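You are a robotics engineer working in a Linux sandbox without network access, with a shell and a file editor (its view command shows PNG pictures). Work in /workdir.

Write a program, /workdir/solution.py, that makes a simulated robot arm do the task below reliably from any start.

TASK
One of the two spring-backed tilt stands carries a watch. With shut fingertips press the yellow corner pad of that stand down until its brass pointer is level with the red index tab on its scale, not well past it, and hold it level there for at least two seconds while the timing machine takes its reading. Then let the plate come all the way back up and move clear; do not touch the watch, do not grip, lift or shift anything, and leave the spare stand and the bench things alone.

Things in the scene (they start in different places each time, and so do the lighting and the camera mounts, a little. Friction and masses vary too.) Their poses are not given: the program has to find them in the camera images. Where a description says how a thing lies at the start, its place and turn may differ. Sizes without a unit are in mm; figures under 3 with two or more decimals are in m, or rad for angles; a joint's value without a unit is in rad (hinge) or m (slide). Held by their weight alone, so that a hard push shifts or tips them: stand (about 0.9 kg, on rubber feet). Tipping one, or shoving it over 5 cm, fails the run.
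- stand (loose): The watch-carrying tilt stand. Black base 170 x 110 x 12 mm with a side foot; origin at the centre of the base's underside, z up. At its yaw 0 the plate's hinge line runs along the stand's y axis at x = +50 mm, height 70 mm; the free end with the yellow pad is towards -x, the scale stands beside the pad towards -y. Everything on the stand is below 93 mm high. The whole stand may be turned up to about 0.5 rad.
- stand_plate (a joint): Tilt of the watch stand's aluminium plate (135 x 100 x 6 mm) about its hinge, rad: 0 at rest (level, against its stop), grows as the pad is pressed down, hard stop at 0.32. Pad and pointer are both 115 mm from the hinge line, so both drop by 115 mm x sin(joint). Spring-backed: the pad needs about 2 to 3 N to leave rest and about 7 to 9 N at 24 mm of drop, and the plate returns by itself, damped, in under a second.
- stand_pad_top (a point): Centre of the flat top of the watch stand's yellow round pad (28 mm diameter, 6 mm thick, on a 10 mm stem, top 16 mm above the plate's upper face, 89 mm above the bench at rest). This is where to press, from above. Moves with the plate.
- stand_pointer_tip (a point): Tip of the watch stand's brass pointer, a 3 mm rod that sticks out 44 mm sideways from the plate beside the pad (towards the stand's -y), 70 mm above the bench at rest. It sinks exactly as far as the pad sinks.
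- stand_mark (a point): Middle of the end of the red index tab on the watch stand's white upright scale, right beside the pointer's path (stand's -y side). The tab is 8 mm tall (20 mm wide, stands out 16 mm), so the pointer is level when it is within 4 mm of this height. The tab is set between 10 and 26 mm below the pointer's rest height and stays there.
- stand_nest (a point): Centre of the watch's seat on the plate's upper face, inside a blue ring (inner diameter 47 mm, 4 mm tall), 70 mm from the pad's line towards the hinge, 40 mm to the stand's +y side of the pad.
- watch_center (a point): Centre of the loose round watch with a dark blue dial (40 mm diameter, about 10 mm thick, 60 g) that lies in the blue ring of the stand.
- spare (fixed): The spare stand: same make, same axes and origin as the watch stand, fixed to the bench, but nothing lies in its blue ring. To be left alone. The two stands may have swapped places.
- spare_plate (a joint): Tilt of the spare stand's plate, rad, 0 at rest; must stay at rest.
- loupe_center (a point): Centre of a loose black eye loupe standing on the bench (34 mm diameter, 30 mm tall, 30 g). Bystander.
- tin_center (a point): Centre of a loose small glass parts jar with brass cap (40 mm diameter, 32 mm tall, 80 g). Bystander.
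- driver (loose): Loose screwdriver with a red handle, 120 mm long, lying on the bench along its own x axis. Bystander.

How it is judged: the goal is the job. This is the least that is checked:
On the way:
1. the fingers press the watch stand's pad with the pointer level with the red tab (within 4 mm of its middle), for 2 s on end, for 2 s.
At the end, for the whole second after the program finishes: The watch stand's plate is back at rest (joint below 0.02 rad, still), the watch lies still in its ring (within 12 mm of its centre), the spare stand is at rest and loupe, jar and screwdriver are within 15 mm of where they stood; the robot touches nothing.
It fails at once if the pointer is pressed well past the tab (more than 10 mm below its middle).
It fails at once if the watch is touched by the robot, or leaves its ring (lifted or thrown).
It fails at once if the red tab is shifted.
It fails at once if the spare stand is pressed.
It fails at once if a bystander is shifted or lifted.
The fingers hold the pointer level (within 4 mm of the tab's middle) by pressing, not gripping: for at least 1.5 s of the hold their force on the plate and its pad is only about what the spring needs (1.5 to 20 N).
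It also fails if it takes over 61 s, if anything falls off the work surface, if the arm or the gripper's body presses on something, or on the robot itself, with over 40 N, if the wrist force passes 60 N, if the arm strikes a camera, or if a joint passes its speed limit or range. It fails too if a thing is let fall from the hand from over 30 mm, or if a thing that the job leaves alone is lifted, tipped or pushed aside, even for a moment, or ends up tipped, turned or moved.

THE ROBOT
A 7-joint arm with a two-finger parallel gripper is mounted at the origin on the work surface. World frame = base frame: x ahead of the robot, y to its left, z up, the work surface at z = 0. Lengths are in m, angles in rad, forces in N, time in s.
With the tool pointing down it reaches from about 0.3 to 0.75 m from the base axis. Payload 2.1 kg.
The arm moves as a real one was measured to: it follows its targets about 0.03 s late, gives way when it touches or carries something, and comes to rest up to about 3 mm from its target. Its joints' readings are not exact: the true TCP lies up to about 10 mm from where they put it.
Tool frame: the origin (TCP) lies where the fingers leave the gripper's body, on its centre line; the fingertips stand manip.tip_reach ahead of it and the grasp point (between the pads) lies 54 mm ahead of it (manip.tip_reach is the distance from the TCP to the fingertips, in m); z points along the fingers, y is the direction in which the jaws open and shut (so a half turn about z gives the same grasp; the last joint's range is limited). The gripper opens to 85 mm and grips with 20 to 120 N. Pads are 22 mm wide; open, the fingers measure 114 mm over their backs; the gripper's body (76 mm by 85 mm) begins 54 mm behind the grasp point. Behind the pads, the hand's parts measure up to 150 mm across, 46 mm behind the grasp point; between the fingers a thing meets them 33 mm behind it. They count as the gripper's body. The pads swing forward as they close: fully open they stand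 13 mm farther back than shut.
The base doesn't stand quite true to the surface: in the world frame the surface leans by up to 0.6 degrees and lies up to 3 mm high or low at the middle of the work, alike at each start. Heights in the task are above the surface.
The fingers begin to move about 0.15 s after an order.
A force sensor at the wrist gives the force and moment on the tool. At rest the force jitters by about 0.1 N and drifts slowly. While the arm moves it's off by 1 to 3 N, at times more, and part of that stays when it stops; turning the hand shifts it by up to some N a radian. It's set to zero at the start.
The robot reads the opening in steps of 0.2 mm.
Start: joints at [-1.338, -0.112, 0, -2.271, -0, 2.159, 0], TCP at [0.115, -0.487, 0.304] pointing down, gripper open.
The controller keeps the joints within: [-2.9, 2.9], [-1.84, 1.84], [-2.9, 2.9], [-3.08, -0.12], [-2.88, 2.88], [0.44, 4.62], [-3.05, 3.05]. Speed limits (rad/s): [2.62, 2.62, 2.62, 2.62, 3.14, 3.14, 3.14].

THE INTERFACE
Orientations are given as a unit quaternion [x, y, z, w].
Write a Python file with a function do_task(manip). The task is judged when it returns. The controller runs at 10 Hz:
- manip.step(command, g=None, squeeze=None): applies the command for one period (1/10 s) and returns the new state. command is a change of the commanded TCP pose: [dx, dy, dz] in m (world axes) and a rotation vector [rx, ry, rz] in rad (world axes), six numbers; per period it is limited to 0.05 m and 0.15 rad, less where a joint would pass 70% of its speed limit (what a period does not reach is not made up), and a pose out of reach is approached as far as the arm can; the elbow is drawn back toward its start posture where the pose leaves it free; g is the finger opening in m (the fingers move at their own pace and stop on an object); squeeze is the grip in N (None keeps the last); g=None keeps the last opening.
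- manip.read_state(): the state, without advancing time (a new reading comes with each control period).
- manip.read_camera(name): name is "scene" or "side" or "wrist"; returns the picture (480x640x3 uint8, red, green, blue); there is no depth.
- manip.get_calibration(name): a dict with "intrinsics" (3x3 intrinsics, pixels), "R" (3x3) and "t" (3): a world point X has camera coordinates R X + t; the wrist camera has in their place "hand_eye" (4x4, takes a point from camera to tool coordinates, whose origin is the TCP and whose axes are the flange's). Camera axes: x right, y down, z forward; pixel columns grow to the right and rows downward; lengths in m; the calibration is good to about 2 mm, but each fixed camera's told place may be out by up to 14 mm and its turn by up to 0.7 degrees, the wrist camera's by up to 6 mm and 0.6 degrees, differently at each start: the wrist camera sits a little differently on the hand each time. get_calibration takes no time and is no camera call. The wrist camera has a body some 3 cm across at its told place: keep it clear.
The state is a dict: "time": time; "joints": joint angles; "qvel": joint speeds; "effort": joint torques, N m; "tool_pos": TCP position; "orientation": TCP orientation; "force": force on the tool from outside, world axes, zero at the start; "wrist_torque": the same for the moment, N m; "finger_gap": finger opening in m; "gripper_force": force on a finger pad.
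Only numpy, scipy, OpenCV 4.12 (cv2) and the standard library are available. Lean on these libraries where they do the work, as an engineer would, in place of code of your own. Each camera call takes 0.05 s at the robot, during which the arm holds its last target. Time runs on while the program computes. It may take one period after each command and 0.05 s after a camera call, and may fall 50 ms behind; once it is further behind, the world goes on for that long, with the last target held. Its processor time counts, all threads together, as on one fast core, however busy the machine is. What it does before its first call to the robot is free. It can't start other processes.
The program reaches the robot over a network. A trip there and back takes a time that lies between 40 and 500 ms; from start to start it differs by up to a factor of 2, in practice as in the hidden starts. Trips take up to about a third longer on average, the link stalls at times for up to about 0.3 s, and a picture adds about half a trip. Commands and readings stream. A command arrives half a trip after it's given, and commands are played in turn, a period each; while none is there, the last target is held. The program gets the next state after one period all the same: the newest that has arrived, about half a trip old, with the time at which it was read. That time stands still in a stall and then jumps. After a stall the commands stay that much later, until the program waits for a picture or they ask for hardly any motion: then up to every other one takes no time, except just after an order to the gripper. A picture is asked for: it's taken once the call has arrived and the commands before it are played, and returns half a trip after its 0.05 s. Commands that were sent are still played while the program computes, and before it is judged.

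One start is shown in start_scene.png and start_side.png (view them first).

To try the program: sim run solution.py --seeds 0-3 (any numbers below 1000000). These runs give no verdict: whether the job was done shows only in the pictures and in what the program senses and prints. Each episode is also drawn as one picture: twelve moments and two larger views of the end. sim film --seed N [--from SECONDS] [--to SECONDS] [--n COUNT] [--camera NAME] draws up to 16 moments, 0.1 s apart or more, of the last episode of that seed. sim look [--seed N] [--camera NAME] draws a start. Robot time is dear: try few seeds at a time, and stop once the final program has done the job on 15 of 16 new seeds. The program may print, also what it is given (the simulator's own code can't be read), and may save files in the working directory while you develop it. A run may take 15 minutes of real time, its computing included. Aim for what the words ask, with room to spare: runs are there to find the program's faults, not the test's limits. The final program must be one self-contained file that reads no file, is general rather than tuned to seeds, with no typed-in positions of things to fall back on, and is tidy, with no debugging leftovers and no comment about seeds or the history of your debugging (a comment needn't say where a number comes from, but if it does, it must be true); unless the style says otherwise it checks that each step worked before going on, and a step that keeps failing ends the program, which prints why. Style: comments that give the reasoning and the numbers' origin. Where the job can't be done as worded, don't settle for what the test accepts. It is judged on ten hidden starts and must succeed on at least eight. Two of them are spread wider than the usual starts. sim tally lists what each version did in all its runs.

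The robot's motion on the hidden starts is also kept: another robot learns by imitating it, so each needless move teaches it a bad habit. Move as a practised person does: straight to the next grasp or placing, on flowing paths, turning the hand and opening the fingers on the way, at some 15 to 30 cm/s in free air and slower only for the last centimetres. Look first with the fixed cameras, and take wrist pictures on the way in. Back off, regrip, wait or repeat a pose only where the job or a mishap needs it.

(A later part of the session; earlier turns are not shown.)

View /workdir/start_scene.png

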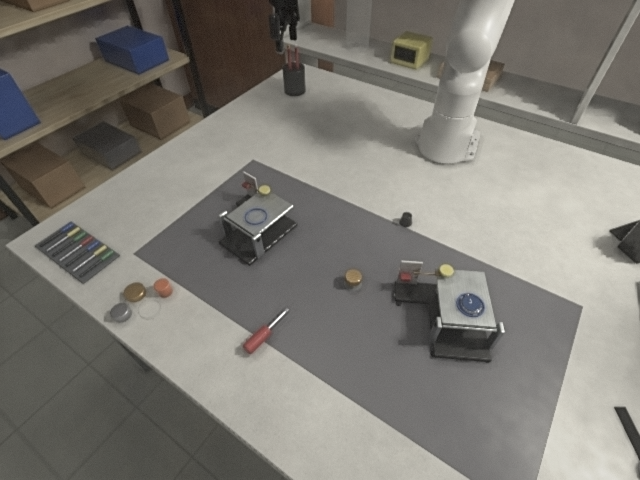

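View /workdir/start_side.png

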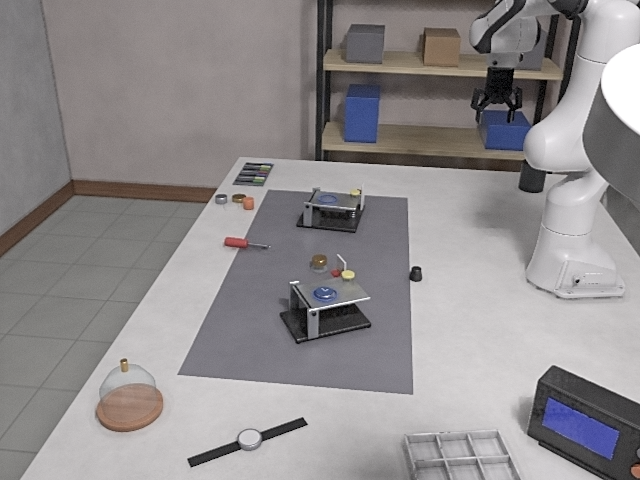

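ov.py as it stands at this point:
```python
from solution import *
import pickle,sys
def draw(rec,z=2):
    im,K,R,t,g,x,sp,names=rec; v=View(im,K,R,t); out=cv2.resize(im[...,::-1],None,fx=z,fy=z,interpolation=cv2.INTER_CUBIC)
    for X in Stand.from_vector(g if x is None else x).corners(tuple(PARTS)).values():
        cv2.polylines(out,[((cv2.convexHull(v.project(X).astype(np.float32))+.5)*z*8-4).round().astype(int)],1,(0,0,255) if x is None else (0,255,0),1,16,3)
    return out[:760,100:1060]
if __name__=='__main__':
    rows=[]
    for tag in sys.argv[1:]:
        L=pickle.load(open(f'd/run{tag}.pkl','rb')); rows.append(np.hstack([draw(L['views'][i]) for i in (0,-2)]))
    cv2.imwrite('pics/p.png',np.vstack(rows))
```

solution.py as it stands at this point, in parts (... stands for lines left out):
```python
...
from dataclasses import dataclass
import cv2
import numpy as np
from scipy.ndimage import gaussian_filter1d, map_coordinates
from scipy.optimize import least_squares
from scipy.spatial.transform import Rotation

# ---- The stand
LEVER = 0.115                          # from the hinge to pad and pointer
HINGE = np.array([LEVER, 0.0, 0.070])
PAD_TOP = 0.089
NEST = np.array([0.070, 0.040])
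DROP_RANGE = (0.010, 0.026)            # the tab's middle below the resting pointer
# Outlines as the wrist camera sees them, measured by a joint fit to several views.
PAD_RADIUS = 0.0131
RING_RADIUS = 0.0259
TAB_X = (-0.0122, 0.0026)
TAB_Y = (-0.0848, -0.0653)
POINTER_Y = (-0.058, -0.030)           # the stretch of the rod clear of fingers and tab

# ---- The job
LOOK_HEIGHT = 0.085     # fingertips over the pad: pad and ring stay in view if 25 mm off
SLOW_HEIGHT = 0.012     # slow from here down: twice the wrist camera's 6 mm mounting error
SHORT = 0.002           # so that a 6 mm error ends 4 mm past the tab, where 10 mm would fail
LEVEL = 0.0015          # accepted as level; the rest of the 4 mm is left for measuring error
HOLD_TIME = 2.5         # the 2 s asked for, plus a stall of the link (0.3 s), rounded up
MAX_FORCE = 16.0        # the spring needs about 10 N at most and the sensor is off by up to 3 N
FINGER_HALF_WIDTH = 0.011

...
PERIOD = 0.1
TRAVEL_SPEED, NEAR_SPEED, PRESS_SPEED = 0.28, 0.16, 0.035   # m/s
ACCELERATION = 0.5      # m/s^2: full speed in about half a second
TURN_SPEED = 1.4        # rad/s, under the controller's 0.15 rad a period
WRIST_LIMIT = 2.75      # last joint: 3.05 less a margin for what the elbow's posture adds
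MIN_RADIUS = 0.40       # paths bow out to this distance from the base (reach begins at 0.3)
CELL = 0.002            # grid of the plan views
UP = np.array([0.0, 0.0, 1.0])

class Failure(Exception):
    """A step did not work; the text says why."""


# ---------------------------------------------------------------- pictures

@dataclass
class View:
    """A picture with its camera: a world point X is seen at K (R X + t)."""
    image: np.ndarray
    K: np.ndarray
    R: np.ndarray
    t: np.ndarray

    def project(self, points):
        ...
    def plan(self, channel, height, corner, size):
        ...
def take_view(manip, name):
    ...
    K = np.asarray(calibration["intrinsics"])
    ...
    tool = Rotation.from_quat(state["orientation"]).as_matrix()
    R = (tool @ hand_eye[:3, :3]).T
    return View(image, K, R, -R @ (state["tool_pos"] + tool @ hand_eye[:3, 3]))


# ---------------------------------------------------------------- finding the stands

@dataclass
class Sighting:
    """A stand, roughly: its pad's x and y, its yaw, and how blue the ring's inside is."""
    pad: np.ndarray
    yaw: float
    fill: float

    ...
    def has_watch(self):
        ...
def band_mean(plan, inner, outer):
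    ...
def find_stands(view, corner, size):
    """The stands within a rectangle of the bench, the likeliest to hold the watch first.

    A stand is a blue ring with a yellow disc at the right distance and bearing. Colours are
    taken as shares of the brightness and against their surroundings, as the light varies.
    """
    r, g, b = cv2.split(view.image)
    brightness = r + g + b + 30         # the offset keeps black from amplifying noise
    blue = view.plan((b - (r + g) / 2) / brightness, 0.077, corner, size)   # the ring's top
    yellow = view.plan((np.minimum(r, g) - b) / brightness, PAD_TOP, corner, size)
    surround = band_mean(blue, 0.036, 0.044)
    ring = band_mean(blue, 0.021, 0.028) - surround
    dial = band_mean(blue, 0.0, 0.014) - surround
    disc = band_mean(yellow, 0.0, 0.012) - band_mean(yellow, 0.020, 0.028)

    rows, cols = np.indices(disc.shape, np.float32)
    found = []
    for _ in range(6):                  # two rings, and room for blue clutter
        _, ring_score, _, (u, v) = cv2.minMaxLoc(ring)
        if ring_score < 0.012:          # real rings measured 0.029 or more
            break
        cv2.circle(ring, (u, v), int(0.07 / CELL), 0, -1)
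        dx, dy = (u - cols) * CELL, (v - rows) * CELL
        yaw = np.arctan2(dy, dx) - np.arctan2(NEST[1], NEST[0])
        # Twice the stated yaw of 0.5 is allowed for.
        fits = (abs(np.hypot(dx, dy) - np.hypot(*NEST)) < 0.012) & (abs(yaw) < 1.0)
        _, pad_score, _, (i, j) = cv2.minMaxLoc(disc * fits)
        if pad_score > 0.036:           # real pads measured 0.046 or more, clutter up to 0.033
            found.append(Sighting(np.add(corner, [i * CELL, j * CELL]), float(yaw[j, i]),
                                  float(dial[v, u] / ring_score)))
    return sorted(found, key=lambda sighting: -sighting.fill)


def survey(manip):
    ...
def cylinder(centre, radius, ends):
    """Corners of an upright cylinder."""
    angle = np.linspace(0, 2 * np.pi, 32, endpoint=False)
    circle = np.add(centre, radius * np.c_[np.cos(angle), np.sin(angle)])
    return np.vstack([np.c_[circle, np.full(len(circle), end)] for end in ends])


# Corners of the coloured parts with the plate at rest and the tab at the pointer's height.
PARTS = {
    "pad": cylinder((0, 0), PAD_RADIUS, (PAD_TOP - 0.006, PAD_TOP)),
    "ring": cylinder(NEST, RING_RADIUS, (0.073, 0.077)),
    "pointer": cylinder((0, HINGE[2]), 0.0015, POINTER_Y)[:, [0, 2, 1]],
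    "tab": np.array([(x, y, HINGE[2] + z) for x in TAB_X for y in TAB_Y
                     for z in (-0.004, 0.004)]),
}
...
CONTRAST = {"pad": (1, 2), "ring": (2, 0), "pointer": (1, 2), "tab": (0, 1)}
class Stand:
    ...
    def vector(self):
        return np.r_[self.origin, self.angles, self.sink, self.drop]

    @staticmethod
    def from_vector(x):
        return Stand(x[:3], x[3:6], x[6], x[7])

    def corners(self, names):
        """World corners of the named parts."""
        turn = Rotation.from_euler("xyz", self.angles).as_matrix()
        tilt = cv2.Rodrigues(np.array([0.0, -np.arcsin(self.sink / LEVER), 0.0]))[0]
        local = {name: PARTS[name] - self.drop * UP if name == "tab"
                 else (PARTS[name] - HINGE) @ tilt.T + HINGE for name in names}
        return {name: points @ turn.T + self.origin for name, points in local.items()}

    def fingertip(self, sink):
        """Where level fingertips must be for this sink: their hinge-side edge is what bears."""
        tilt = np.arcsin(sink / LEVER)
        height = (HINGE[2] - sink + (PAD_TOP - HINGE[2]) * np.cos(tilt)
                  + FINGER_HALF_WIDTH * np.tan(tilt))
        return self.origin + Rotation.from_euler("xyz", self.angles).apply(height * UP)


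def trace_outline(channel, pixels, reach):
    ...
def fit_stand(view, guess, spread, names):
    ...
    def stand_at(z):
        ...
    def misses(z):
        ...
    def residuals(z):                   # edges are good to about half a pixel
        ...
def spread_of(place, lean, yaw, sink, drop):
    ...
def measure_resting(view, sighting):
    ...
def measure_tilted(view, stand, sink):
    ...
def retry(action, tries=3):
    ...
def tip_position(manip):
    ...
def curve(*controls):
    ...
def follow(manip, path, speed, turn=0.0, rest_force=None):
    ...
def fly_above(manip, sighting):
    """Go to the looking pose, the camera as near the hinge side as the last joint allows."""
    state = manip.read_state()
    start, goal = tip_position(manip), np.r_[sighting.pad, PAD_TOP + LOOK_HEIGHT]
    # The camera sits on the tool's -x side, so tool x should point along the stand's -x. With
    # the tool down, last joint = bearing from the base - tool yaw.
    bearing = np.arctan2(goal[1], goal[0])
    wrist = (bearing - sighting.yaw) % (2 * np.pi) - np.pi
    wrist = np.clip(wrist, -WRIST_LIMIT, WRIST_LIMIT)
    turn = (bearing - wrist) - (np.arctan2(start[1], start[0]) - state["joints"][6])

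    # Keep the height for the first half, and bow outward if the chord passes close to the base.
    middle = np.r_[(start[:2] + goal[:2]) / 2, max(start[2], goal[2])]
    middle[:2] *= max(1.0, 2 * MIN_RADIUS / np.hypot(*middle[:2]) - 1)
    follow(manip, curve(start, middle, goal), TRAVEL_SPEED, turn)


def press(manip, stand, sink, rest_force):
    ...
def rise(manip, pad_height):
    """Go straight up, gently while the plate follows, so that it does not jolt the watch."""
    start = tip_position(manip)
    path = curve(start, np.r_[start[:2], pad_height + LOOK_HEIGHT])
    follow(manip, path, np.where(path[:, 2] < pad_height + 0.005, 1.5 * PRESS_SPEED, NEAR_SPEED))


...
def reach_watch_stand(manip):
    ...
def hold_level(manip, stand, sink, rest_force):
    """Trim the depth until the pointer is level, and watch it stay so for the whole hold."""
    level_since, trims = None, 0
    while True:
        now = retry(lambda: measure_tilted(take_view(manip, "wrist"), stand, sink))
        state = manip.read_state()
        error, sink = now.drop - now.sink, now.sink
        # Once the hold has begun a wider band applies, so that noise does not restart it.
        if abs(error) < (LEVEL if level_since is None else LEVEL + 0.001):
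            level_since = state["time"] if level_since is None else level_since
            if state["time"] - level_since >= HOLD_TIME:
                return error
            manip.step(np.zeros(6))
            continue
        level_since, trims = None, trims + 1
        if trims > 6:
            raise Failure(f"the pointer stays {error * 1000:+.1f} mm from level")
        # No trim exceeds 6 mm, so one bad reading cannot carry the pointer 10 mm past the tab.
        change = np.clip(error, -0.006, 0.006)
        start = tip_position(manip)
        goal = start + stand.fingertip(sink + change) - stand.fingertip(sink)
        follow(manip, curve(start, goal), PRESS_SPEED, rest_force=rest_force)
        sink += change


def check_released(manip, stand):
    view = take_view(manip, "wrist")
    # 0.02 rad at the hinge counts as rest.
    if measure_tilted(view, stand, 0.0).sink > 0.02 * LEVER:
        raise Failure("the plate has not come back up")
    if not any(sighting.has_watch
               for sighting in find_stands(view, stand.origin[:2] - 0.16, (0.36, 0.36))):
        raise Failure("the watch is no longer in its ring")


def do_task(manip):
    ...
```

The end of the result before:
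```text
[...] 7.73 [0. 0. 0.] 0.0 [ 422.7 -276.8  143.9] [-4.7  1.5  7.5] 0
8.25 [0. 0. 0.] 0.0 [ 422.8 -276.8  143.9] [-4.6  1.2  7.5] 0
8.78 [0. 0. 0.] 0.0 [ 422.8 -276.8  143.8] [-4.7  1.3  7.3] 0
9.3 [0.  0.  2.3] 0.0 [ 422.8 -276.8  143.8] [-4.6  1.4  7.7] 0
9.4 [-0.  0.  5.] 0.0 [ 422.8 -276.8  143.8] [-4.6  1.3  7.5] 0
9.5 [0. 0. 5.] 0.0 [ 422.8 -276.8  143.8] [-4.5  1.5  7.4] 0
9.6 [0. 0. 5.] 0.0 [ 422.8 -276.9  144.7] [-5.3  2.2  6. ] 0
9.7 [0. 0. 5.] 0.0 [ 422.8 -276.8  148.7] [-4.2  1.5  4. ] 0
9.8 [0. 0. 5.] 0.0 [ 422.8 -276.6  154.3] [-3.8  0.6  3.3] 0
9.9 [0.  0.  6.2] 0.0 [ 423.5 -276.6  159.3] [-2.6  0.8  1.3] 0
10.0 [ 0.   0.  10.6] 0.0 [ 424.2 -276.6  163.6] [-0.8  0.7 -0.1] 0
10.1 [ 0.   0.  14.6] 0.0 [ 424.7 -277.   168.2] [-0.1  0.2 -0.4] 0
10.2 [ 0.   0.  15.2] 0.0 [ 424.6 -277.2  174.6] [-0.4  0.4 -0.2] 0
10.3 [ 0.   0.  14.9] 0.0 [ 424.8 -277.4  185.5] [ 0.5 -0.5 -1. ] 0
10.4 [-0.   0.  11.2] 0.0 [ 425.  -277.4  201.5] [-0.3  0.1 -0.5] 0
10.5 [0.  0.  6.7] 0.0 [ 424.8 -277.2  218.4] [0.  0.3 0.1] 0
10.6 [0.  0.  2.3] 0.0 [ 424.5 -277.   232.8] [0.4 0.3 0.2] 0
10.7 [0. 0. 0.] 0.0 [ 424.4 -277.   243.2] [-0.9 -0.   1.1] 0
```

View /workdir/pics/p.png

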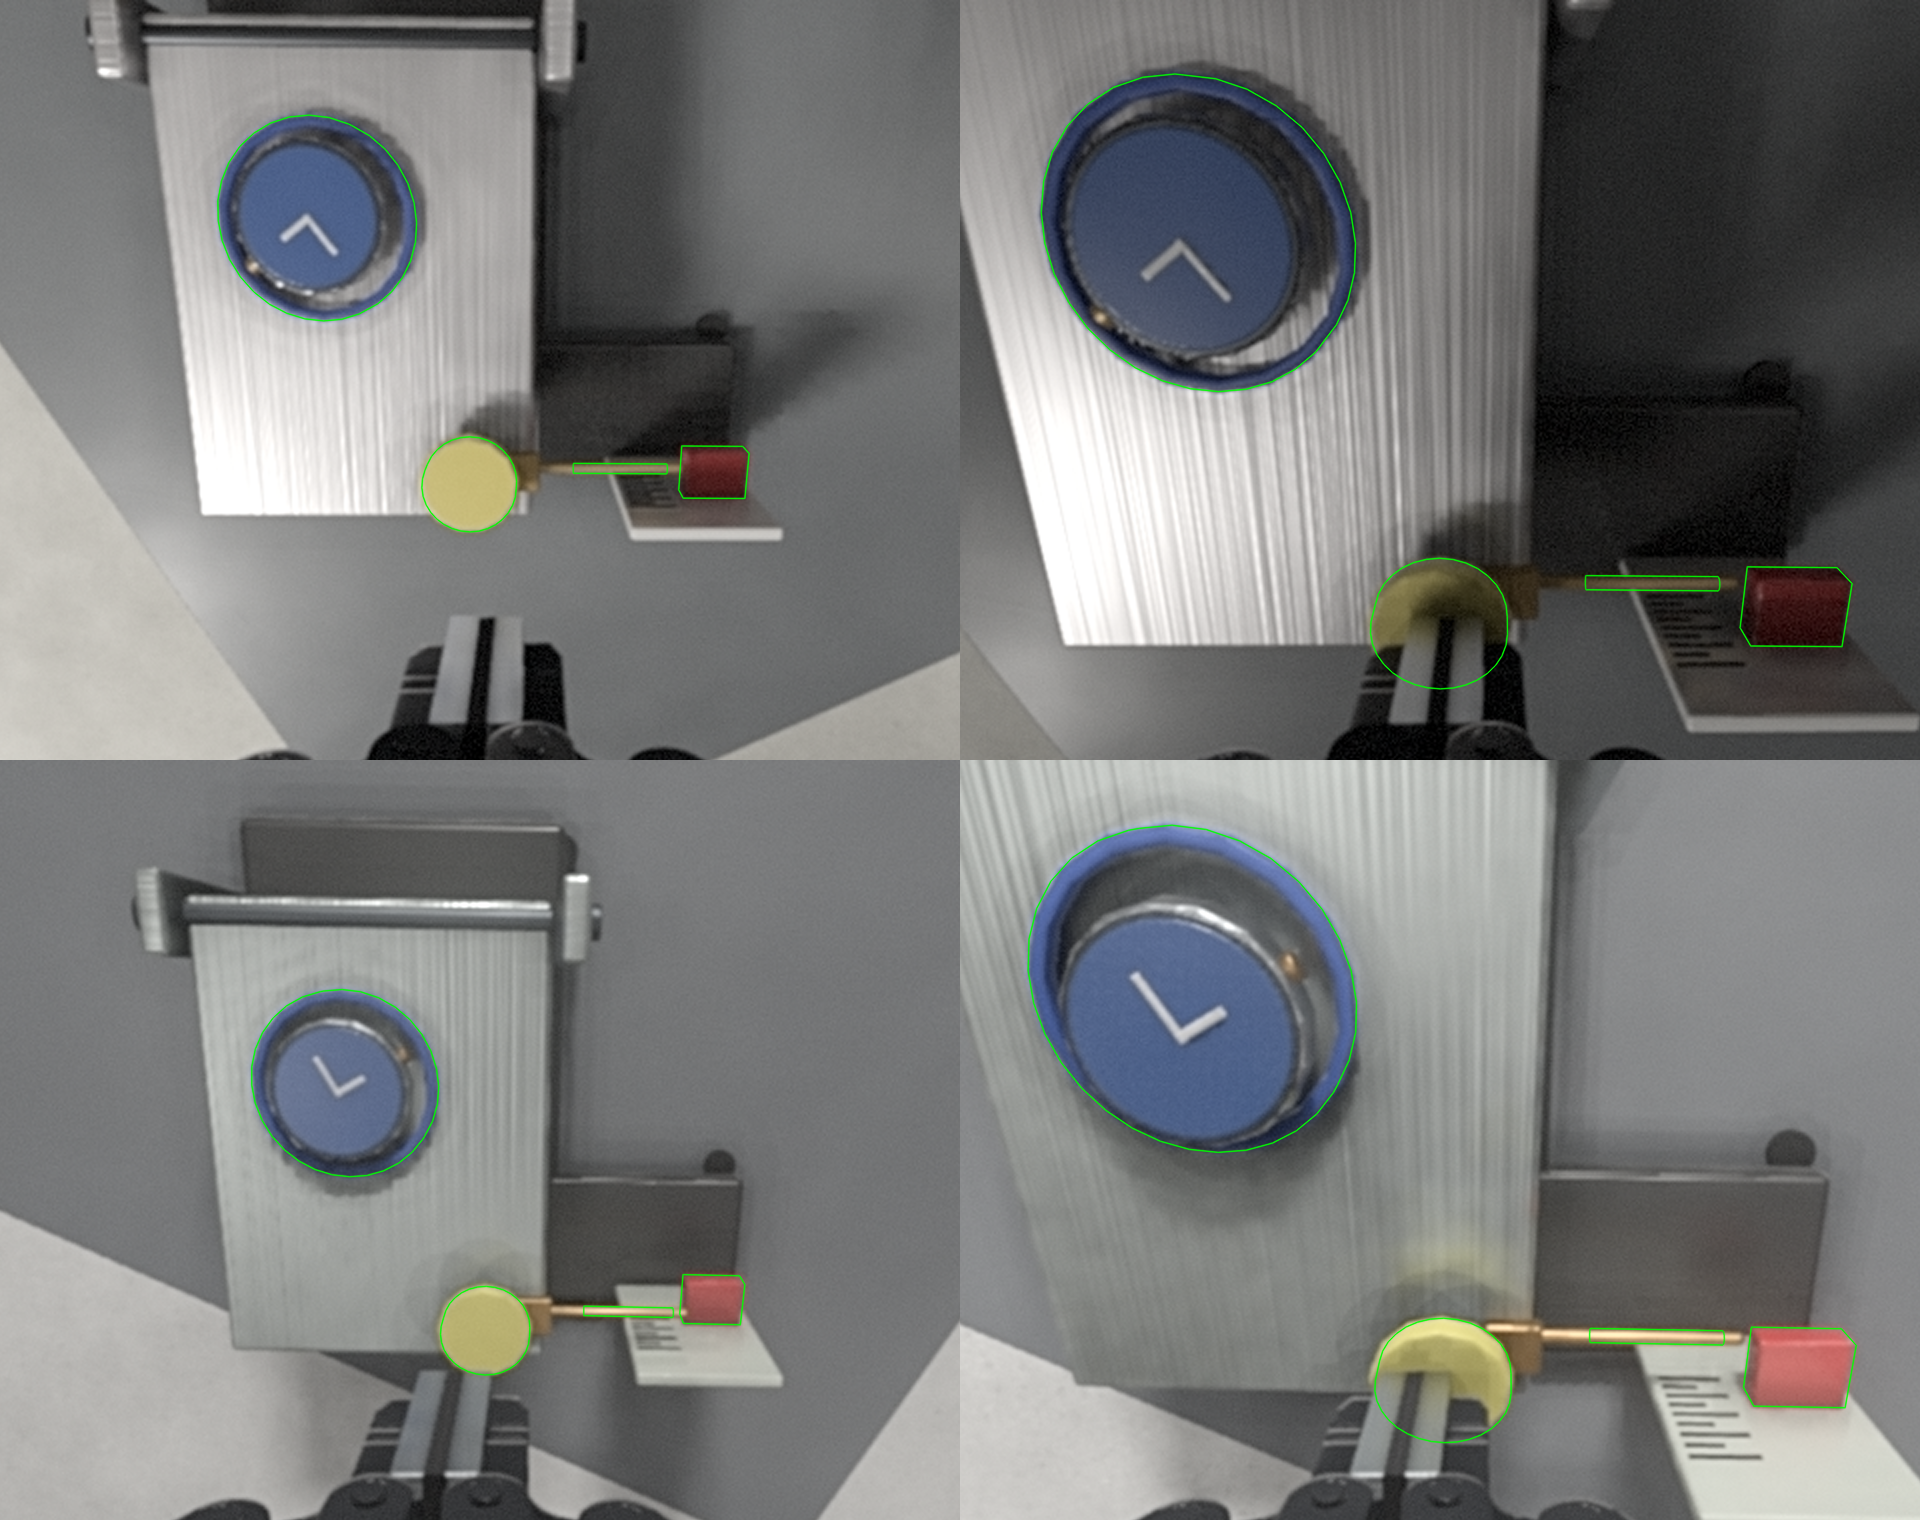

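```bash
cd /workdir; cat solution.py > ex2.py; cat >> ex2.py <<'E'
import pickle
from scipy.spatial.transform import Slerp
def do_task(m):
    st=reach_watch_stand(m); out=[]; print(st)
    def snap():
        im=m.read_camera('wrist'); s=m.read_state(); out.append((im,s)); print(np.round(s['tool_pos'],3),np.round(s['joints'],2))
    snap(); psi=st.angles[2]; Rs=Rotation.from_euler('z',psi); he=np.array(m.get_calibration('wrist')['hand_eye'])
    def go(az,tilt,dist,aim):
        R=Rs*Rotation.from_euler('z',np.radians(az)+np.pi)*Rotation.from_euler('y',-np.radians(tilt))*Rotation.from_euler('x',np.pi)
        cam=st.origin+Rs.apply(aim)-dist*R.apply(he[:3,2]); p=cam-R.apply(he[:3,3])
        assert (p+R.apply([0,0,.0726]))[2]>.125
        s=m.read_state(); d=p-s['tool_pos']; r=(R*Rotation.from_quat(s['orientation']).inv()).as_rotvec()
        n=int(max(np.linalg.norm(d)/.018,np.linalg.norm(r)/.08,5))+1
        for a in (np.diff((1-np.cos(np.linspace(0,np.pi,n+1)))/2)+1/n)/2: m.step([*(d*a),*(r*a)])
        for _ in range(2): m.step([0]*6)
        snap()
    go(20,35,.27,[-.02,-.03,.08]); go(0,20,.24,[0,-.03,.07]); go(0,-10,.26,[-.02,-.03,.07]); go(-45,0,.26,[-.01,-.0,.07]); go(-80,30,.27,[0.01,-.0,.08]); go(-85,0,.27,[.01,.02,.07])
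    pickle.dump((out,m.get_calibration('wrist'),st.vector()),open('/workdir/d/ex2.pkl','wb'))
E
sim run ex2.py --seeds 1;  python -c "
import pickle,cv2,numpy as np
o,c,_=pickle.load(open('d/ex2.pkl','rb'))
cv2.imwrite('pics/p.png',np.vstack([np.hstack([i[0][...,::-1] for i in o[1+r*3:r*3+4]]) for r in range(2)]))"
```

View /workdir/pics/p.png

```text
seed 1: ran (13.5 s)
  peaks (forces smoothed over 0.04 s; joint_speed as a share of its limit): {'wrist_N': 3.12, 'joint_speed': 0.76}
  printed:
    Stand(origin=array([ 0.42604625, -0.27529551,  0.00598063]), angles=array([-0.00515986, -0.03667801,  0.44996905]), sink=np.float64(4.04301981603047e-08), drop=np.float64(0.022305619020361385))
    [ 0.446 -0.27   0.247] [-0.91  0.03  0.37 -2.27 -0.01  2.29  2.13]
    [ 0.492 -0.225  0.236] [-0.52  0.27  0.28 -1.98 -0.62  1.83  2.39]
    [ 0.481 -0.269  0.226] [-0.55  0.25  0.13 -1.99 -0.33  1.99  2.44]
    [ 0.39  -0.312  0.253] [-0.72 -0.07  0.   -2.39  0.24  2.37  1.82]
    [ 0.424 -0.271  0.254] [-0.67 -0.04  0.1  -2.32  0.01  2.29  2.9 ]
    [ 0.494 -0.339  0.244] [ 0.04  0.76 -0.95 -1.46  0.62  1.41  3.05]
    [ 0.438 -0.255  0.263] [ 1.    0.78 -1.69 -2.23  0.86  1.95  3.04]
seed 1 drawn, picture: /workdir/pics/film_16_1.png
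1 run
```

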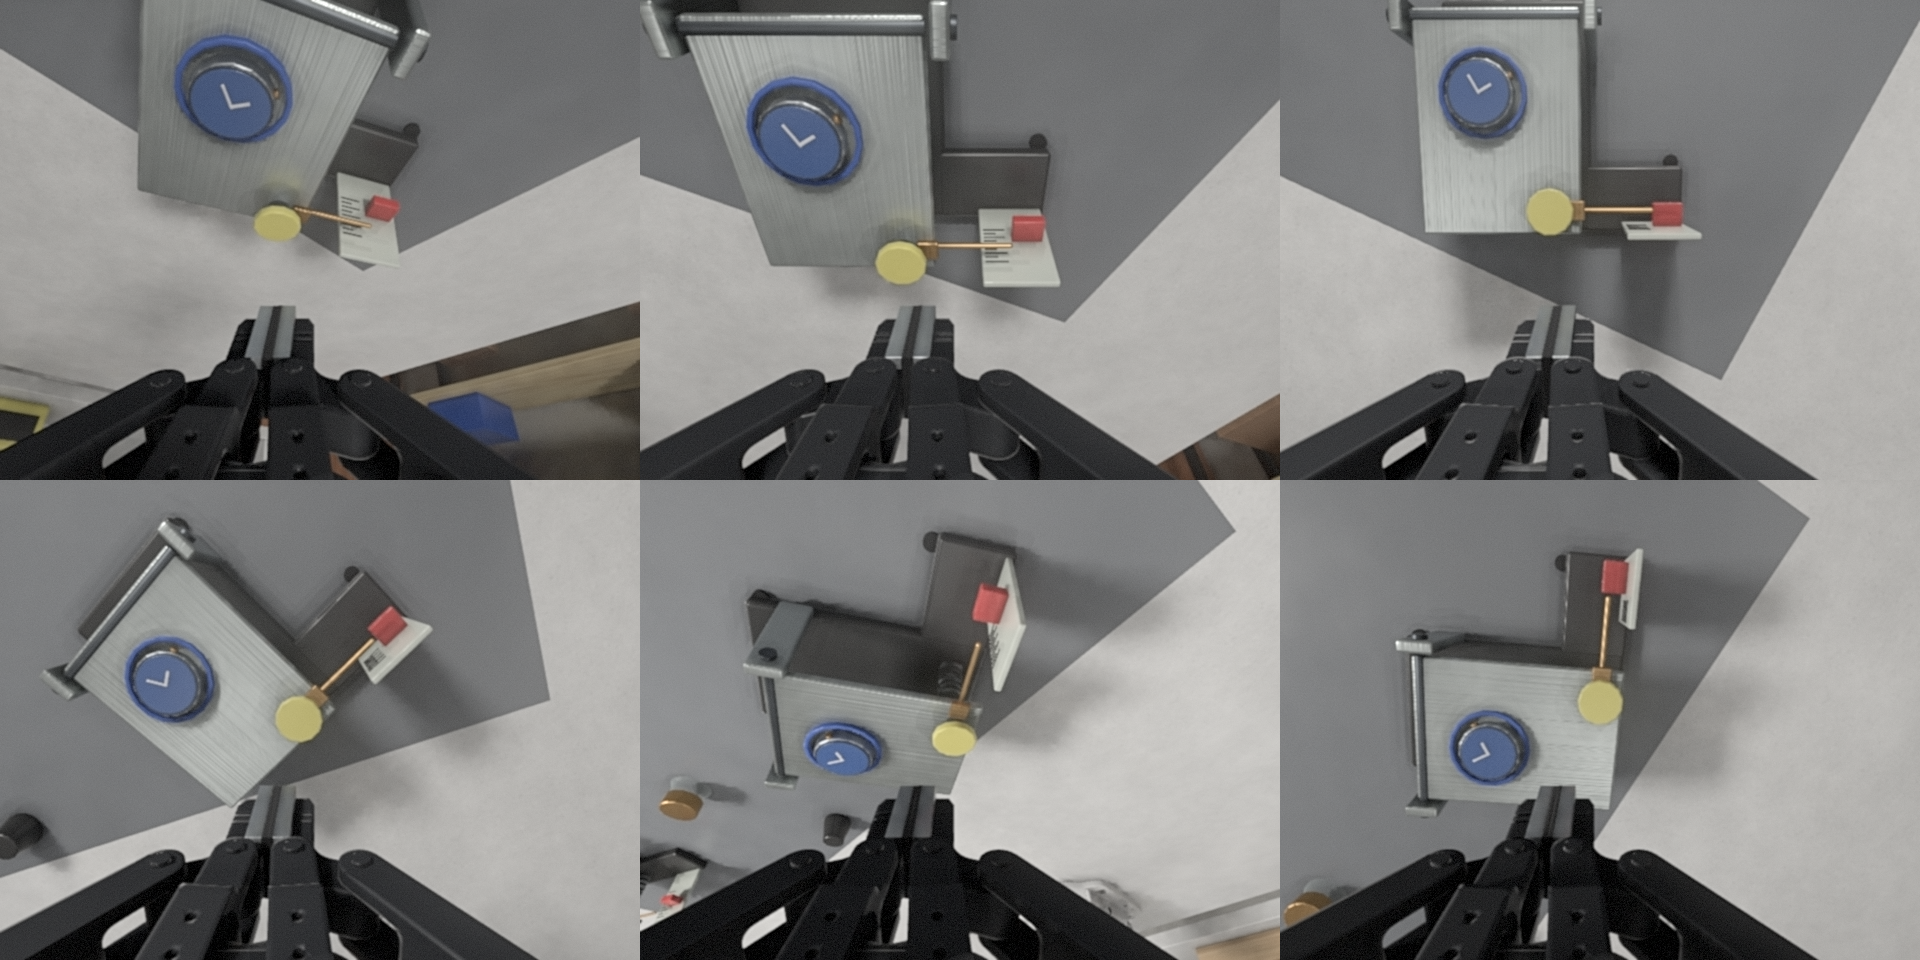

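```bash
cd /workdir; cat > calib2.py <<'E'
import pickle,sys
from solution import *
Rot=Rotation
np.set_printoptions(precision=2,suppress=True,linewidth=200)
D=[pickle.load(open(f'd/ex{i}.pkl','rb'))[:2] for i in(1,2)]
def T(r,t): M=np.eye(4); M[:3,:3]=cv2.Rodrigues(np.array(r,float))[0]; M[:3,3]=t; return M
def box(*b): return np.array(np.meshgrid(b[:2],b[2:4],b[4:])).reshape(3,-1).T
names='padr padz0 padz1 padx ringr rx ry rz0 rz1 tx0 tx1 ty0 ty1 th rodr'.split()
g0=np.array([13.1,83,89,0,25.9,70,40,73,77,-12.2,2.6,-84.8,-65.3,4,1.5])
gs=np.array([1,2,.3,.3,1,.3,.3,2,1,2,2,2,2,1,1])
if len(sys.argv)>1: gs[[2,3,5,6]]=.01
def model(g,d):
    return dict(pad=cylinder((g[3],0),g[0],g[1:3]),ring=cylinder(g[5:7],g[4],g[7:9]),tab=box(*g[9:13],70-d-g[13],70-d+g[13]),pointer=cylinder((0,70),g[14],(-58,-28))[:,[0,2,1]])
A='pad ring tab pointer'
views=[(0,0,'pad ring'),(0,1,'ring'),(0,5,'ring tab pointer'),(0,6,A),(0,7,A)]+[(1,k,A) for k in range(7)]
# per set: pose6, he6, drop, f, k1
NG=len(g0)
def S(p,s): return p[NG+15*s:NG+15*s+15]
def proj(p,i,X):
    s,k,_=views[i]; st=D[s][0][k][1]; c=D[s][1]; q=S(p,s); j=p[NG+30+6*i:][:6]
    W=T(Rot.from_quat(st['orientation']).as_rotvec(),st['tool_pos'])@T(j[:3]/1e3,j[3:]/1e3)@c['hand_eye']@T(q[6:9]/1e3,q[9:12]/1e3)
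    C=np.linalg.inv(W)@T(q[:3]/1e3,q[3:6]/1e3); Y=X/1e3@C[:3,:3].T+C[:3,3]; y=Y[:,:2]/Y[:,2:]
    y=y*(1+q[13]/100+q[14]/100*(y**2).sum(1,keepdims=True)); K=c['intrinsics']; return y*K[0,0]+K[:2,2]
p=np.r_[g0,-8,-1,-492,535,316,11,-10,9.4,17,-2.4,-6.6,-1.1,12.5,0,0, 0,0,450,424,-275,6,np.zeros(6),22,0,0,np.zeros(6*len(views))]
for it,reach in enumerate((20,20,12,6,4,4)):
    obs=[]
    for i,(s,k,parts) in enumerate(views):
        im=D[s][0][k][0].astype(np.float32); M=model(p[:NG],S(p,s)[12])
        for n in parts.split(): obs.append((i,n,*trace_outline(im[...,CONTRAST[n][0]]-im[...,CONTRAST[n][1]],proj(p,i,M[n]),reach)))
    def res(p,split=False):
        M=[model(p[:NG],S(p,s)[12]) for s in(0,1)]
        r=[((W@proj(p,i,M[views[i][0]][n])-Q)*N).sum(1)/.4 for i,n,W,N,Q,_ in obs]
        if split: return r
        k=1 if it>2 else .01
        return np.concatenate(r+[(p[:NG]-g0)/gs/k,p[NG+30:]/np.tile([3,3,3,1.5,1.5,1.5],len(views))]+[np.r_[S(p,s)[:2]/10,S(p,s)[6:9]/8,S(p,s)[9:12]/4,S(p,s)[13:]/np.array([1,4])/k] for s in(0,1)])
    R=least_squares(res,p,loss='soft_l1',max_nfev=12); p=R.x
sd=np.sqrt(np.diag(np.linalg.inv(R.jac.T@R.jac)))
for n,a,b in zip(names,p,sd): print(n,round(a,2),round(b,2))
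for s in(0,1): print(S(p,s),'\n',S(sd,s))
print(p[NG+30:].reshape(-1,6))
for ob,r in zip(obs,res(p,1)): print(ob[:2],len(r),round(np.median(abs(r))*.4,2),round(np.median(r)*.4,2),end=' | ')
E
time python calib2.py
```

```text
padr 13.44 0.06
padz0 83.55 0.18
padz1 87.81 0.18
padx -0.25 0.1
ringr 26.21 0.1
rx 70.01 0.26
ry 39.97 0.2
rz0 74.0 0.25
rz1 76.76 0.26
tx0 -11.97 0.11
tx1 3.45 0.11
ty0 -85.0 0.36
ty1 -65.72 0.29
th 3.13 0.1
rodr 1.58 0.02
[  -0.19   -9.21 -480.46  535.9   316.46   11.94   -4.41   10.79    2.99   -2.48   -5.71   -1.14   10.61   -0.57   -1.92] 
 [4.21 5.06 9.41 1.07 1.09 4.85 4.5  4.41 8.63 1.26 1.92 4.2  0.31 0.85 0.41]
[  -3.35  -14.04  446.84  432.3  -277.15    8.17   11.42   -0.2     9.94    5.46   -1.19   -1.78   22.65   -0.45   -0.74] 
 [3.76 4.31 5.69 1.17 1.42 2.37 3.49 3.84 5.04 1.35 1.5  2.38 0.18 0.52 0.55]
[[  3.21  -1.06   7.18   0.3    0.05   0.36]
 [ -0.37   0.1   -0.34  -0.34   0.81  -2.26]
 [ -0.11  -5.27  -1.04   0.75   0.16   0.76]
 [ -4.93   7.03  -0.45  -0.35  -0.53  -0.75]
 [  2.47   1.61  -1.08  -0.91  -0.13   1.12]
 [ -1.64   0.98   0.59  -1.31   0.05  -0.51]
 [  2.14   3.87   3.52   0.34  -0.1   -0.64]
 [ -2.34  -1.98  -0.6    0.87  -1.04  -0.02]
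 [  0.07  -1.76  -1.77   0.55   1.13   1.25]
 [ -5.45  -0.35   0.48  -0.54   0.22   0.38]
 [  2.31   3.31  -0.26  -1.73  -0.66   1.33]
 [  3.93 -12.29   0.01   0.99  -0.06  -3.56]]
(0, 'pad') 34 0.2 -0.2 | (0, 'ring') 76 0.19 -0.0 | (1, 'ring') 98 0.2 -0.0 | (2, 'ring') 98 0.24 0.15 | (2, 'tab') 42 0.4 0.11 | (2, 'pointer') 34 0.4 0.4 | (3, 'pad') 66 0.6 0.43 | (3, 'ring') 121 0.4 0.2 | (3, 'tab') 40 0.4 0.13 | (3, 'pointer') 34 0.43 0.43 | (4, 'pad') 34 0.31 0.23 | (4, 'ring') 91 0.2 0.17 | (4, 'tab') 30 0.2 0.15 | (4, 'pointer') 26 0.19 -0.19 | (5, 'pad') 34 0.2 -0.2 | (5, 'ring') 65 0.2 -0.19 | (5, 'tab') 26 0.39 -0.1 | (5, 'pointer') 24 0.2 -0.2 | (6, 'pad') 35 0.21 -0.07 | (6, 'ring') 93 0.21 -0.01 | (6, 'tab') 24 0.32 0.12 | (6, 'pointer') 22 0.2 -0.2 | (7, 'pad') 34 0.23 -0.19 | (7, 'ring') 93 0.2 -0.02 | (7, 'tab') 30 0.2 -0.0 | (7, 'pointer') 26 0.01 0.01 | (8, 'pad') 32 0.2 -0.19 | (8, 'ring') 66 0.2 -0.19 | (8, 'tab') 27 0.2 -0.18 | (8, 'pointer') 24 0.39 -0.39 | (9, 'pad') 34 0.22 -0.17 | (9, 'ring') 66 0.2 -0.1 | (9, 'tab') 30 0.19 -0.19 | (9, 'pointer') 26 0.21 -0.19 | (10, 'pad') 34 0.24 -0.06 | (10, 'ring') 55 0.39 0.0 | (10, 'tab') 33 0.21 -0.03 | (10, 'pointer') 20 0.39 -0.3 | (11, 'pad') 34 0.2 -0.02 | (11, 'ring') 66 0.21 -0.21 | (11, 'tab') 28 0.19 -0.19 | (11, 'pointer') 24 0.39 -0.39 | 

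real	0m40.923s
user	0m55.207s
sys	0m0.116s
```

```bash
cd /workdir; python - <<'E'
s=open('solution.py').read()
a=s.index("# Outlines as the wrist"); b=s.index("POINTER_Y =")
s=s[:a]+'''# Outlines as the wrist camera sees them, from a joint fit to a dozen steep and oblique views.
# Rounded edges make them up to 1 mm smaller than the stated sizes.
PAD_RADIUS, PAD_Z = 0.0134, (0.0835, 0.0878)
RING_RADIUS, RING_Z = 0.0262, (0.0740, 0.0768)
TAB_X, TAB_Y, TAB_Z = (-0.0120, 0.0034), (-0.0850, -0.0657), (-0.0031, 0.0031)
'''+s[b:]
s=s.replace("(PAD_TOP - 0.006, PAD_TOP))","PAD_Z)").replace("RING_RADIUS, (0.073, 0.077))","RING_RADIUS, RING_Z)")
s=s.replace('''for y in TAB_Y
                     for z in (-0.004, 0.004)]),''','''for y in TAB_Y for z in TAB_Z]),''')
s=s.replace("brightness, 0.077, corner, size)   # the ring's top","brightness, RING_Z[1], corner, size)")
open('solution.py','w').write(s)
E
cat > re.py.txt <<'E'
E
rm re.py.txt; cat > replay.py <<'E'
from solution import *
import pickle,sys
np.set_printoptions(precision=1,suppress=True,linewidth=200)
for tag in sys.argv[1:]:
    L=pickle.load(open(f'd/run{tag}.pkl','rb')); print(tag); V=L['views']
    mk=lambda r:View(r[0].astype(np.float32),*r[1:4])
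    st=measure_resting(mk(V[0]),Sighting(V[0][4][:2],0,1)); print(st.vector()*1e3)
    for r in (V[1],V[-3],V[-2],V[-1]):
        n=measure_tilted(mk(r),st,r[4][6]); print(n.vector()*1e3,round((n.drop-n.sink)*1e3,1))
E
python replay.py 470660 718367
```

```text
470660
[ 530.8  318.8   10.2   10.4   -7.5 -480.7    0.    11.2]
[ 531.1  318.6    9.2    6.1   -6.9 -480.4    4.4    9.6] 5.3
[ 531.   318.5    9.5    3.2   -7.1 -479.7   11.2   10.2] -1.0
[ 531.   318.6    9.4    3.4   -6.6 -479.7   11.1   10. ] -1.1
[ 530.3  320.3   10.9   11.1   -7.2 -480.8    0.4   11.5] 11.2
718367
[ 424.2 -276.1    6.    -5.6  -11.   453.8    0.    22.5]
[ 424.8 -276.3    5.3   -8.8   -8.8  456.    14.7   21.7] 7.0
[ 424.8 -276.     5.4   -4.5   -6.5  456.6   22.    21.5] -0.6
[ 424.7 -276.     5.4   -3.4   -6.   456.7   22.1   21.4] -0.7
[ 424.9 -275.     7.4   -3.6  -11.4  455.     1.4   24.1] 22.7
```

```bash
cd /workdir; python - <<'E'
s=open('solution.py').read()
def rep(a,b):
    global s
    assert a in s,a
    s=s.replace(a,b)
rep('''    # 0.02 rad at the hinge counts as rest.
    if measure_tilted(view, stand, 0.0).sink > 0.02 * LEVER:''','''    now = measure_tilted(view, stand, 0.0)
    # The pointer must stand as far above the tab as before; 0.02 rad at the hinge counts as rest.
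    if stand.drop - (now.drop - now.sink) > 0.02 * LEVER:''')
rep('''        tilt = np.arcsin(sink / LEVER)
        height = (HINGE[2] - sink + (PAD_TOP - HINGE[2]) * np.cos(tilt)
                  + FINGER_HALF_WIDTH * np.tan(tilt))
        return self.origin + Rotation.from_euler("xyz", self.angles).apply(height * UP)
''','''        edge = np.array([FINGER_HALF_WIDTH, 0.0, 0.0])
        return self.to_world(tilted(PAD_TOP * UP + edge, sink) - edge)
''')
a=s.index("    def corners(self"); b=s.index("    def fingertip")
s=s[:a]+'''    def to_world(self, points):
        return Rotation.from_euler("xyz", self.angles).apply(points) + self.origin

    def corners(self, names):
        """World corners of the named parts. All but the tab move with the plate."""
        return {name: self.to_world(PARTS[name] - self.drop * UP if name == "tab"
                                    else tilted(PARTS[name], self.sink)) for name in names}

'''+s[b:]
rep('''@dataclass
class Stand:''','''def tilted(points, sink):
    """Where points of the plate go when the pointer sinks this far."""
    return Rotation.from_euler("y", -np.arcsin(sink / LEVER)).apply(points - HINGE) + HINGE


@dataclass
class Stand:''')
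rep("LOOK_HEIGHT = 0.085     # fingertips over the pad: pad and ring stay in view if 25 mm off\n",
"""# Fingertips above and beyond the pad while looking: pad and ring then stay in view, and clear
# of the fingers, when the fixed camera is 30 mm off.
LOOK_HEIGHT, LOOK_BEYOND = 0.095, 0.010
""")
rep('''    start, goal = tip_position(manip), np.r_[sighting.pad, PAD_TOP + LOOK_HEIGHT]
''','''    start = tip_position(manip)
    goal = np.r_[sighting.pad - LOOK_BEYOND * np.array([np.cos(sighting.yaw), np.sin(sighting.yaw)]),
                 PAD_TOP + LOOK_HEIGHT]
''')
open('solution.py','w').write(s)
E
cat solution.py devtail.py > dev.py; sim run dev.py --seeds 2-7 > o1.txt; cat > brief.py <<'E'
import sys,re
for blk in re.split(r'(?m)^(?=seed \d+: )',open(sys.argv[1]).read()):
    L=[l for l in blk.splitlines() if 'drawn' not in l and 'printed:' not in l]; t=[i for i,l in enumerate(L) if l.strip().startswith('t=')]
    print('\n'.join(l.replace("peaks (forces smoothed over 0.04 s; joint_speed as a share of its limit):","") for i,l in enumerate(L) if i not in t[4:-2]))
E
python brief.py o1.txt
```

```text

seed 2: ran (13.1 s, 0.23 s of it while the program computed)
   {'wrist_N': 7.5, 'joint_speed': 0.28}
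    t=4.3 o=[516.4 198.7   6.2] a=[   3.  -23. -414.] sink=0.0 drop=20.1 err=20.1 tip-model=[-2.9  9.8 88.8] F=[-0.4 -0.4  0.2] q7=-2.33 cpu=0.11
    t=6.3 o=[516.5 199.1   4.9] a=[ -11.  -22. -412.] sink=14.0 drop=20.2 err=6.2 tip-model=[-1.8 -1.  -0.1] F=[-3.   0.3  5.5] q7=-2.33 cpu=0.11
    t=7.2 o=[516.7 199.4   4.6] a=[  -8.  -22. -412.] sink=18.6 drop=19.3 err=0.7 tip-model=[-1.7 -1.1 -0.5] F=[-3.6  0.3  6.8] q7=-2.33 cpu=0.08
    t=7.7 o=[516.7 199.5   4.5] a=[  -8.  -22. -412.] sink=18.6 drop=19.2 err=0.6 tip-model=[-1.7 -1.1 -0.5] F=[-3.4  0.3  6.7] q7=-2.33 cpu=0.15
    t=9.9 o=[516.7 199.6   4.4] a=[  -7.  -21. -412.] sink=18.8 drop=19.1 err=0.3 tip-model=[-1.7 -1.1 -0.5] F=[-3.4  0.2  6.7] q7=-2.34 cpu=0.13
    t=11.7 o=[516.  200.3   6.7] a=[   4.  -22. -414.] sink=0.8 drop=20.7 err=19.9 tip-model=[-0.4 -1.3 93.1] F=[-0.6 -0.4  0. ] q7=-2.37 cpu=0.08
    Done: tab 20.1 mm deep, pointer held +0.3 mm above its middle.
    log 693454
seed 3: ran (11.02 s, 0.11 s of it while the program computed)
   {'wrist_N': 7.11, 'joint_speed': 0.56}
    t=2.6 o=[ 374.9 -248.3    5.9] a=[ -3. -29.  79.] sink=0.0 drop=18.2 err=18.2 tip-model=[ 5.3  6.5 89.6] F=[-0.3 -0.7 -0.6] q7=2.35 cpu=0.11
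    t=4.6 o=[ 375.8 -248.3    3.2] a=[ -6. -28.  84.] sink=9.1 drop=15.8 err=6.7 tip-model=[-1.4 -0.  -2.7] F=[-2.9  0.6  4.8] q7=2.44 cpu=0.08
    t=5.3 o=[ 375.9 -248.2    3.1] a=[ -4. -28.  83.] sink=14.0 drop=15.5 err=1.5 tip-model=[-1.3 -0.  -3. ] F=[-2.6  1.1  5.4] q7=2.44 cpu=0.09
    t=5.8 o=[ 376.  -248.2    3.1] a=[ -4. -28.  83.] sink=14.0 drop=15.5 err=1.5 tip-model=[-1.3 -0.  -3. ] F=[-2.   1.1  5.4] q7=2.44 cpu=0.08
    t=7.9 o=[ 376.  -248.1    3.2] a=[ -4. -28.  83.] sink=14.2 drop=15.7 err=1.5 tip-model=[-1.3 -0.  -3. ] F=[-2.1  1.6  5.6] q7=2.44 cpu=0.09
    t=9.6 o=[ 375.9 -246.5    6.4] a=[ -2. -29.  81.] sink=0.4 drop=18.8 err=18.3 tip-model=[-1.8 -2.3 93.2] F=[-0.4 -0.5 -0.5] q7=2.41 cpu=0.11
    Done: tab 18.2 mm deep, pointer held +1.5 mm above its middle.
    log 477281
seed 4: ran (12.84 s, 0.1 s of it while the program computed)
   {'wrist_N': 8.02, 'joint_speed': 0.22}
    t=4.6 o=[524.7 349.4   4. ] a=[   2.   -4. -413.] sink=0.0 drop=24.2 err=24.2 tip-model=[-24.5  -0.5  90.8] F=[ 0.8  1.1 -0.2] q7=-2.05 cpu=0.10
    t=6.8 o=[525.3 349.5   3.2] a=[  -3.   -4. -413.] sink=21.4 drop=23.1 err=1.7 tip-model=[-1.6 -0.3  4. ] F=[-1.4  0.2  7.4] q7=-2.09 cpu=0.07
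    t=7.3 o=[525.2 349.5   3.3] a=[  -4.   -4. -412.] sink=22.2 drop=23.4 err=1.2 tip-model=[-1.6 -0.2  3.9] F=[-1.1  0.3  7.7] q7=-2.10 cpu=0.07
    t=7.7 o=[525.2 349.4   3.3] a=[  -5.   -3. -412.] sink=22.4 drop=23.6 err=1.2 tip-model=[-1.6 -0.2  3.8] F=[-1.2  0.4  7.8] q7=-2.10 cpu=0.10
    t=9.8 o=[525.2 349.7   3.2] a=[  -4.   -3. -412.] sink=23.0 drop=23.1 err=0.1 tip-model=[-1.6 -0.3  3.9] F=[-1.3  0.2  7.6] q7=-2.11 cpu=0.12
    t=11.5 o=[524.1 350.8   5.4] a=[   4.   -3. -415.] sink=2.1 drop=24.8 err=22.7 tip-model=[-0.6 -0.7 92.2] F=[0.5 1.4 0.3] q7=-2.14 cpu=0.12
    Done: tab 24.2 mm deep, pointer held +0.1 mm above its middle.
    log 377931
seed 5: ran (10.78 s, 0.05 s of it while the program computed)
   {'wrist_N': 9.41, 'joint_speed': 0.55}
    t=2.6 o=[ 342.6 -275.     0.4] a=[  -5.  -22. -221.] sink=0.0 drop=25.4 err=25.4 tip-model=[-8.6 -6.5 95.4] F=[ 0.5 -0.9  0.5] q7=2.51 cpu=0.12
    t=4.9 o=[ 343.3 -274.9   -0.8] a=[ -11.  -21. -218.] sink=22.6 drop=23.9 err=1.3 tip-model=[-1.1 -0.   2.4] F=[-1.7  1.9  8. ] q7=2.65 cpu=0.08
    t=5.3 o=[ 343.3 -274.9   -0.8] a=[ -11.  -21. -218.] sink=22.7 drop=23.9 err=1.3 tip-model=[-1.1 -0.   2.4] F=[-1.4  1.8  8.2] q7=2.65 cpu=0.07
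    t=5.8 o=[ 343.3 -274.9   -0.7] a=[ -11.  -21. -218.] sink=22.7 drop=24.1 err=1.3 tip-model=[-1.1 -0.   2.4] F=[-1.4  1.8  8.1] q7=2.65 cpu=0.07
    t=7.5 o=[ 343.4 -274.9   -0.6] a=[ -11.  -21. -218.] sink=22.9 drop=24.3 err=1.3 tip-model=[-1.1 -0.   2.4] F=[-1.1  2.1  8.1] q7=2.65 cpu=0.09
    t=9.4 o=[ 344.1 -273.5    1.3] a=[  -2.  -22. -220.] sink=0.3 drop=25.9 err=25.6 tip-model=[-2.2 -1.7 92.1] F=[ 1.1 -0.5  0.4] q7=2.62 cpu=0.07
    Done: tab 25.4 mm deep, pointer held +1.3 mm above its middle.
    log 875866
seed 6: ran (13.81 s, 0.05 s of it while the program computed)
   {'wrist_N': 9.16, 'joint_speed': 0.3}
    t=4.3 o=[484.9 184.8  10.9] a=[   7.  -23. -125.] sink=0.0 drop=25.6 err=25.6 tip-model=[-2.4 -0.4 84.4] F=[ 0.3 -1.1  0. ] q7=-2.69 cpu=0.13
    t=6.5 o=[485.4 184.7   9.4] a=[  -6.  -23. -126.] sink=14.6 drop=24.8 err=10.2 tip-model=[-1.3 -0.5 -4.6] F=[-2.8 -1.   5.5] q7=-2.66 cpu=0.11
    t=7.2 o=[485.4 184.5   9.5] a=[  -7.  -23. -124.] sink=19.8 drop=25.1 err=5.3 tip-model=[-1.3 -0.4 -5. ] F=[-3.7 -0.8  6.9] q7=-2.66 cpu=0.13
    t=7.9 o=[485.3 185.    9.1] a=[   0.  -21. -124.] sink=23.7 drop=23.8 err=0.0 tip-model=[-1.2 -0.3 -5.4] F=[-3.8 -0.4  8.3] q7=-2.66 cpu=0.11
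    t=10.5 o=[485.3 185.2   9. ] a=[   1.  -21. -124.] sink=23.8 drop=23.7 err=-0.1 tip-model=[-1.2 -0.3 -5.4] F=[-3.5 -0.6  8.3] q7=-2.66 cpu=0.13
    t=12.4 o=[484.2 186.6  11.3] a=[   9.  -23. -127.] sink=1.1 drop=25.7 err=24.6 tip-model=[ 0.3 -1.7 92.8] F=[-0.1 -1.4  0.3] q7=-2.68 cpu=0.10
    Done: tab 25.6 mm deep, pointer held -0.1 mm above its middle.
    log 390961
seed 7: ran (12.62 s, 0.12 s of it while the program computed)
   {'wrist_N': 6.57, 'joint_speed': 0.59}
    t=2.9 o=[ 430.5 -325.     6.1] a=[  -3.   -8. -269.] sink=0.0 drop=16.5 err=16.5 tip-model=[-17.4  13.1  89.1] F=[-0.2 -0.2  0.2] q7=2.75 cpu=0.14
    t=5.1 o=[ 431.6 -325.7    5.7] a=[ -17.   -9. -268.] sink=10.4 drop=17.4 err=6.9 tip-model=[-1.9 -0.5 -1.7] F=[-2.   1.3  4.9] q7=2.80 cpu=0.14
    t=5.9 o=[ 431.8 -325.5    5.6] a=[ -16.   -9. -267.] sink=15.2 drop=17.1 err=1.9 tip-model=[-1.9 -0.4 -2.1] F=[-1.8  1.3  5.7] q7=2.79 cpu=0.11
    t=6.7 o=[ 431.8 -325.6    5.6] a=[ -17.   -9. -267.] sink=16.3 drop=17.3 err=1.0 tip-model=[-1.9 -0.4 -2.1] F=[-1.8  1.3  6.4] q7=2.79 cpu=0.11
    t=9.4 o=[ 431.8 -325.5    5.7] a=[ -17.   -9. -267.] sink=16.7 drop=17.3 err=0.6 tip-model=[-1.9 -0.4 -2.1] F=[-1.8  1.2  6.3] q7=2.78 cpu=0.09
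    t=11.2 o=[ 431.5 -323.9    7.3] a=[  -3.   -8. -268.] sink=0.7 drop=17.7 err=17.0 tip-model=[-2.4 -1.7 92. ] F=[-0.3 -0.3  0. ] q7=2.75 cpu=0.11
    Done: tab 16.5 mm deep, pointer held +0.6 mm above its middle.
    log 200711
6 run
```

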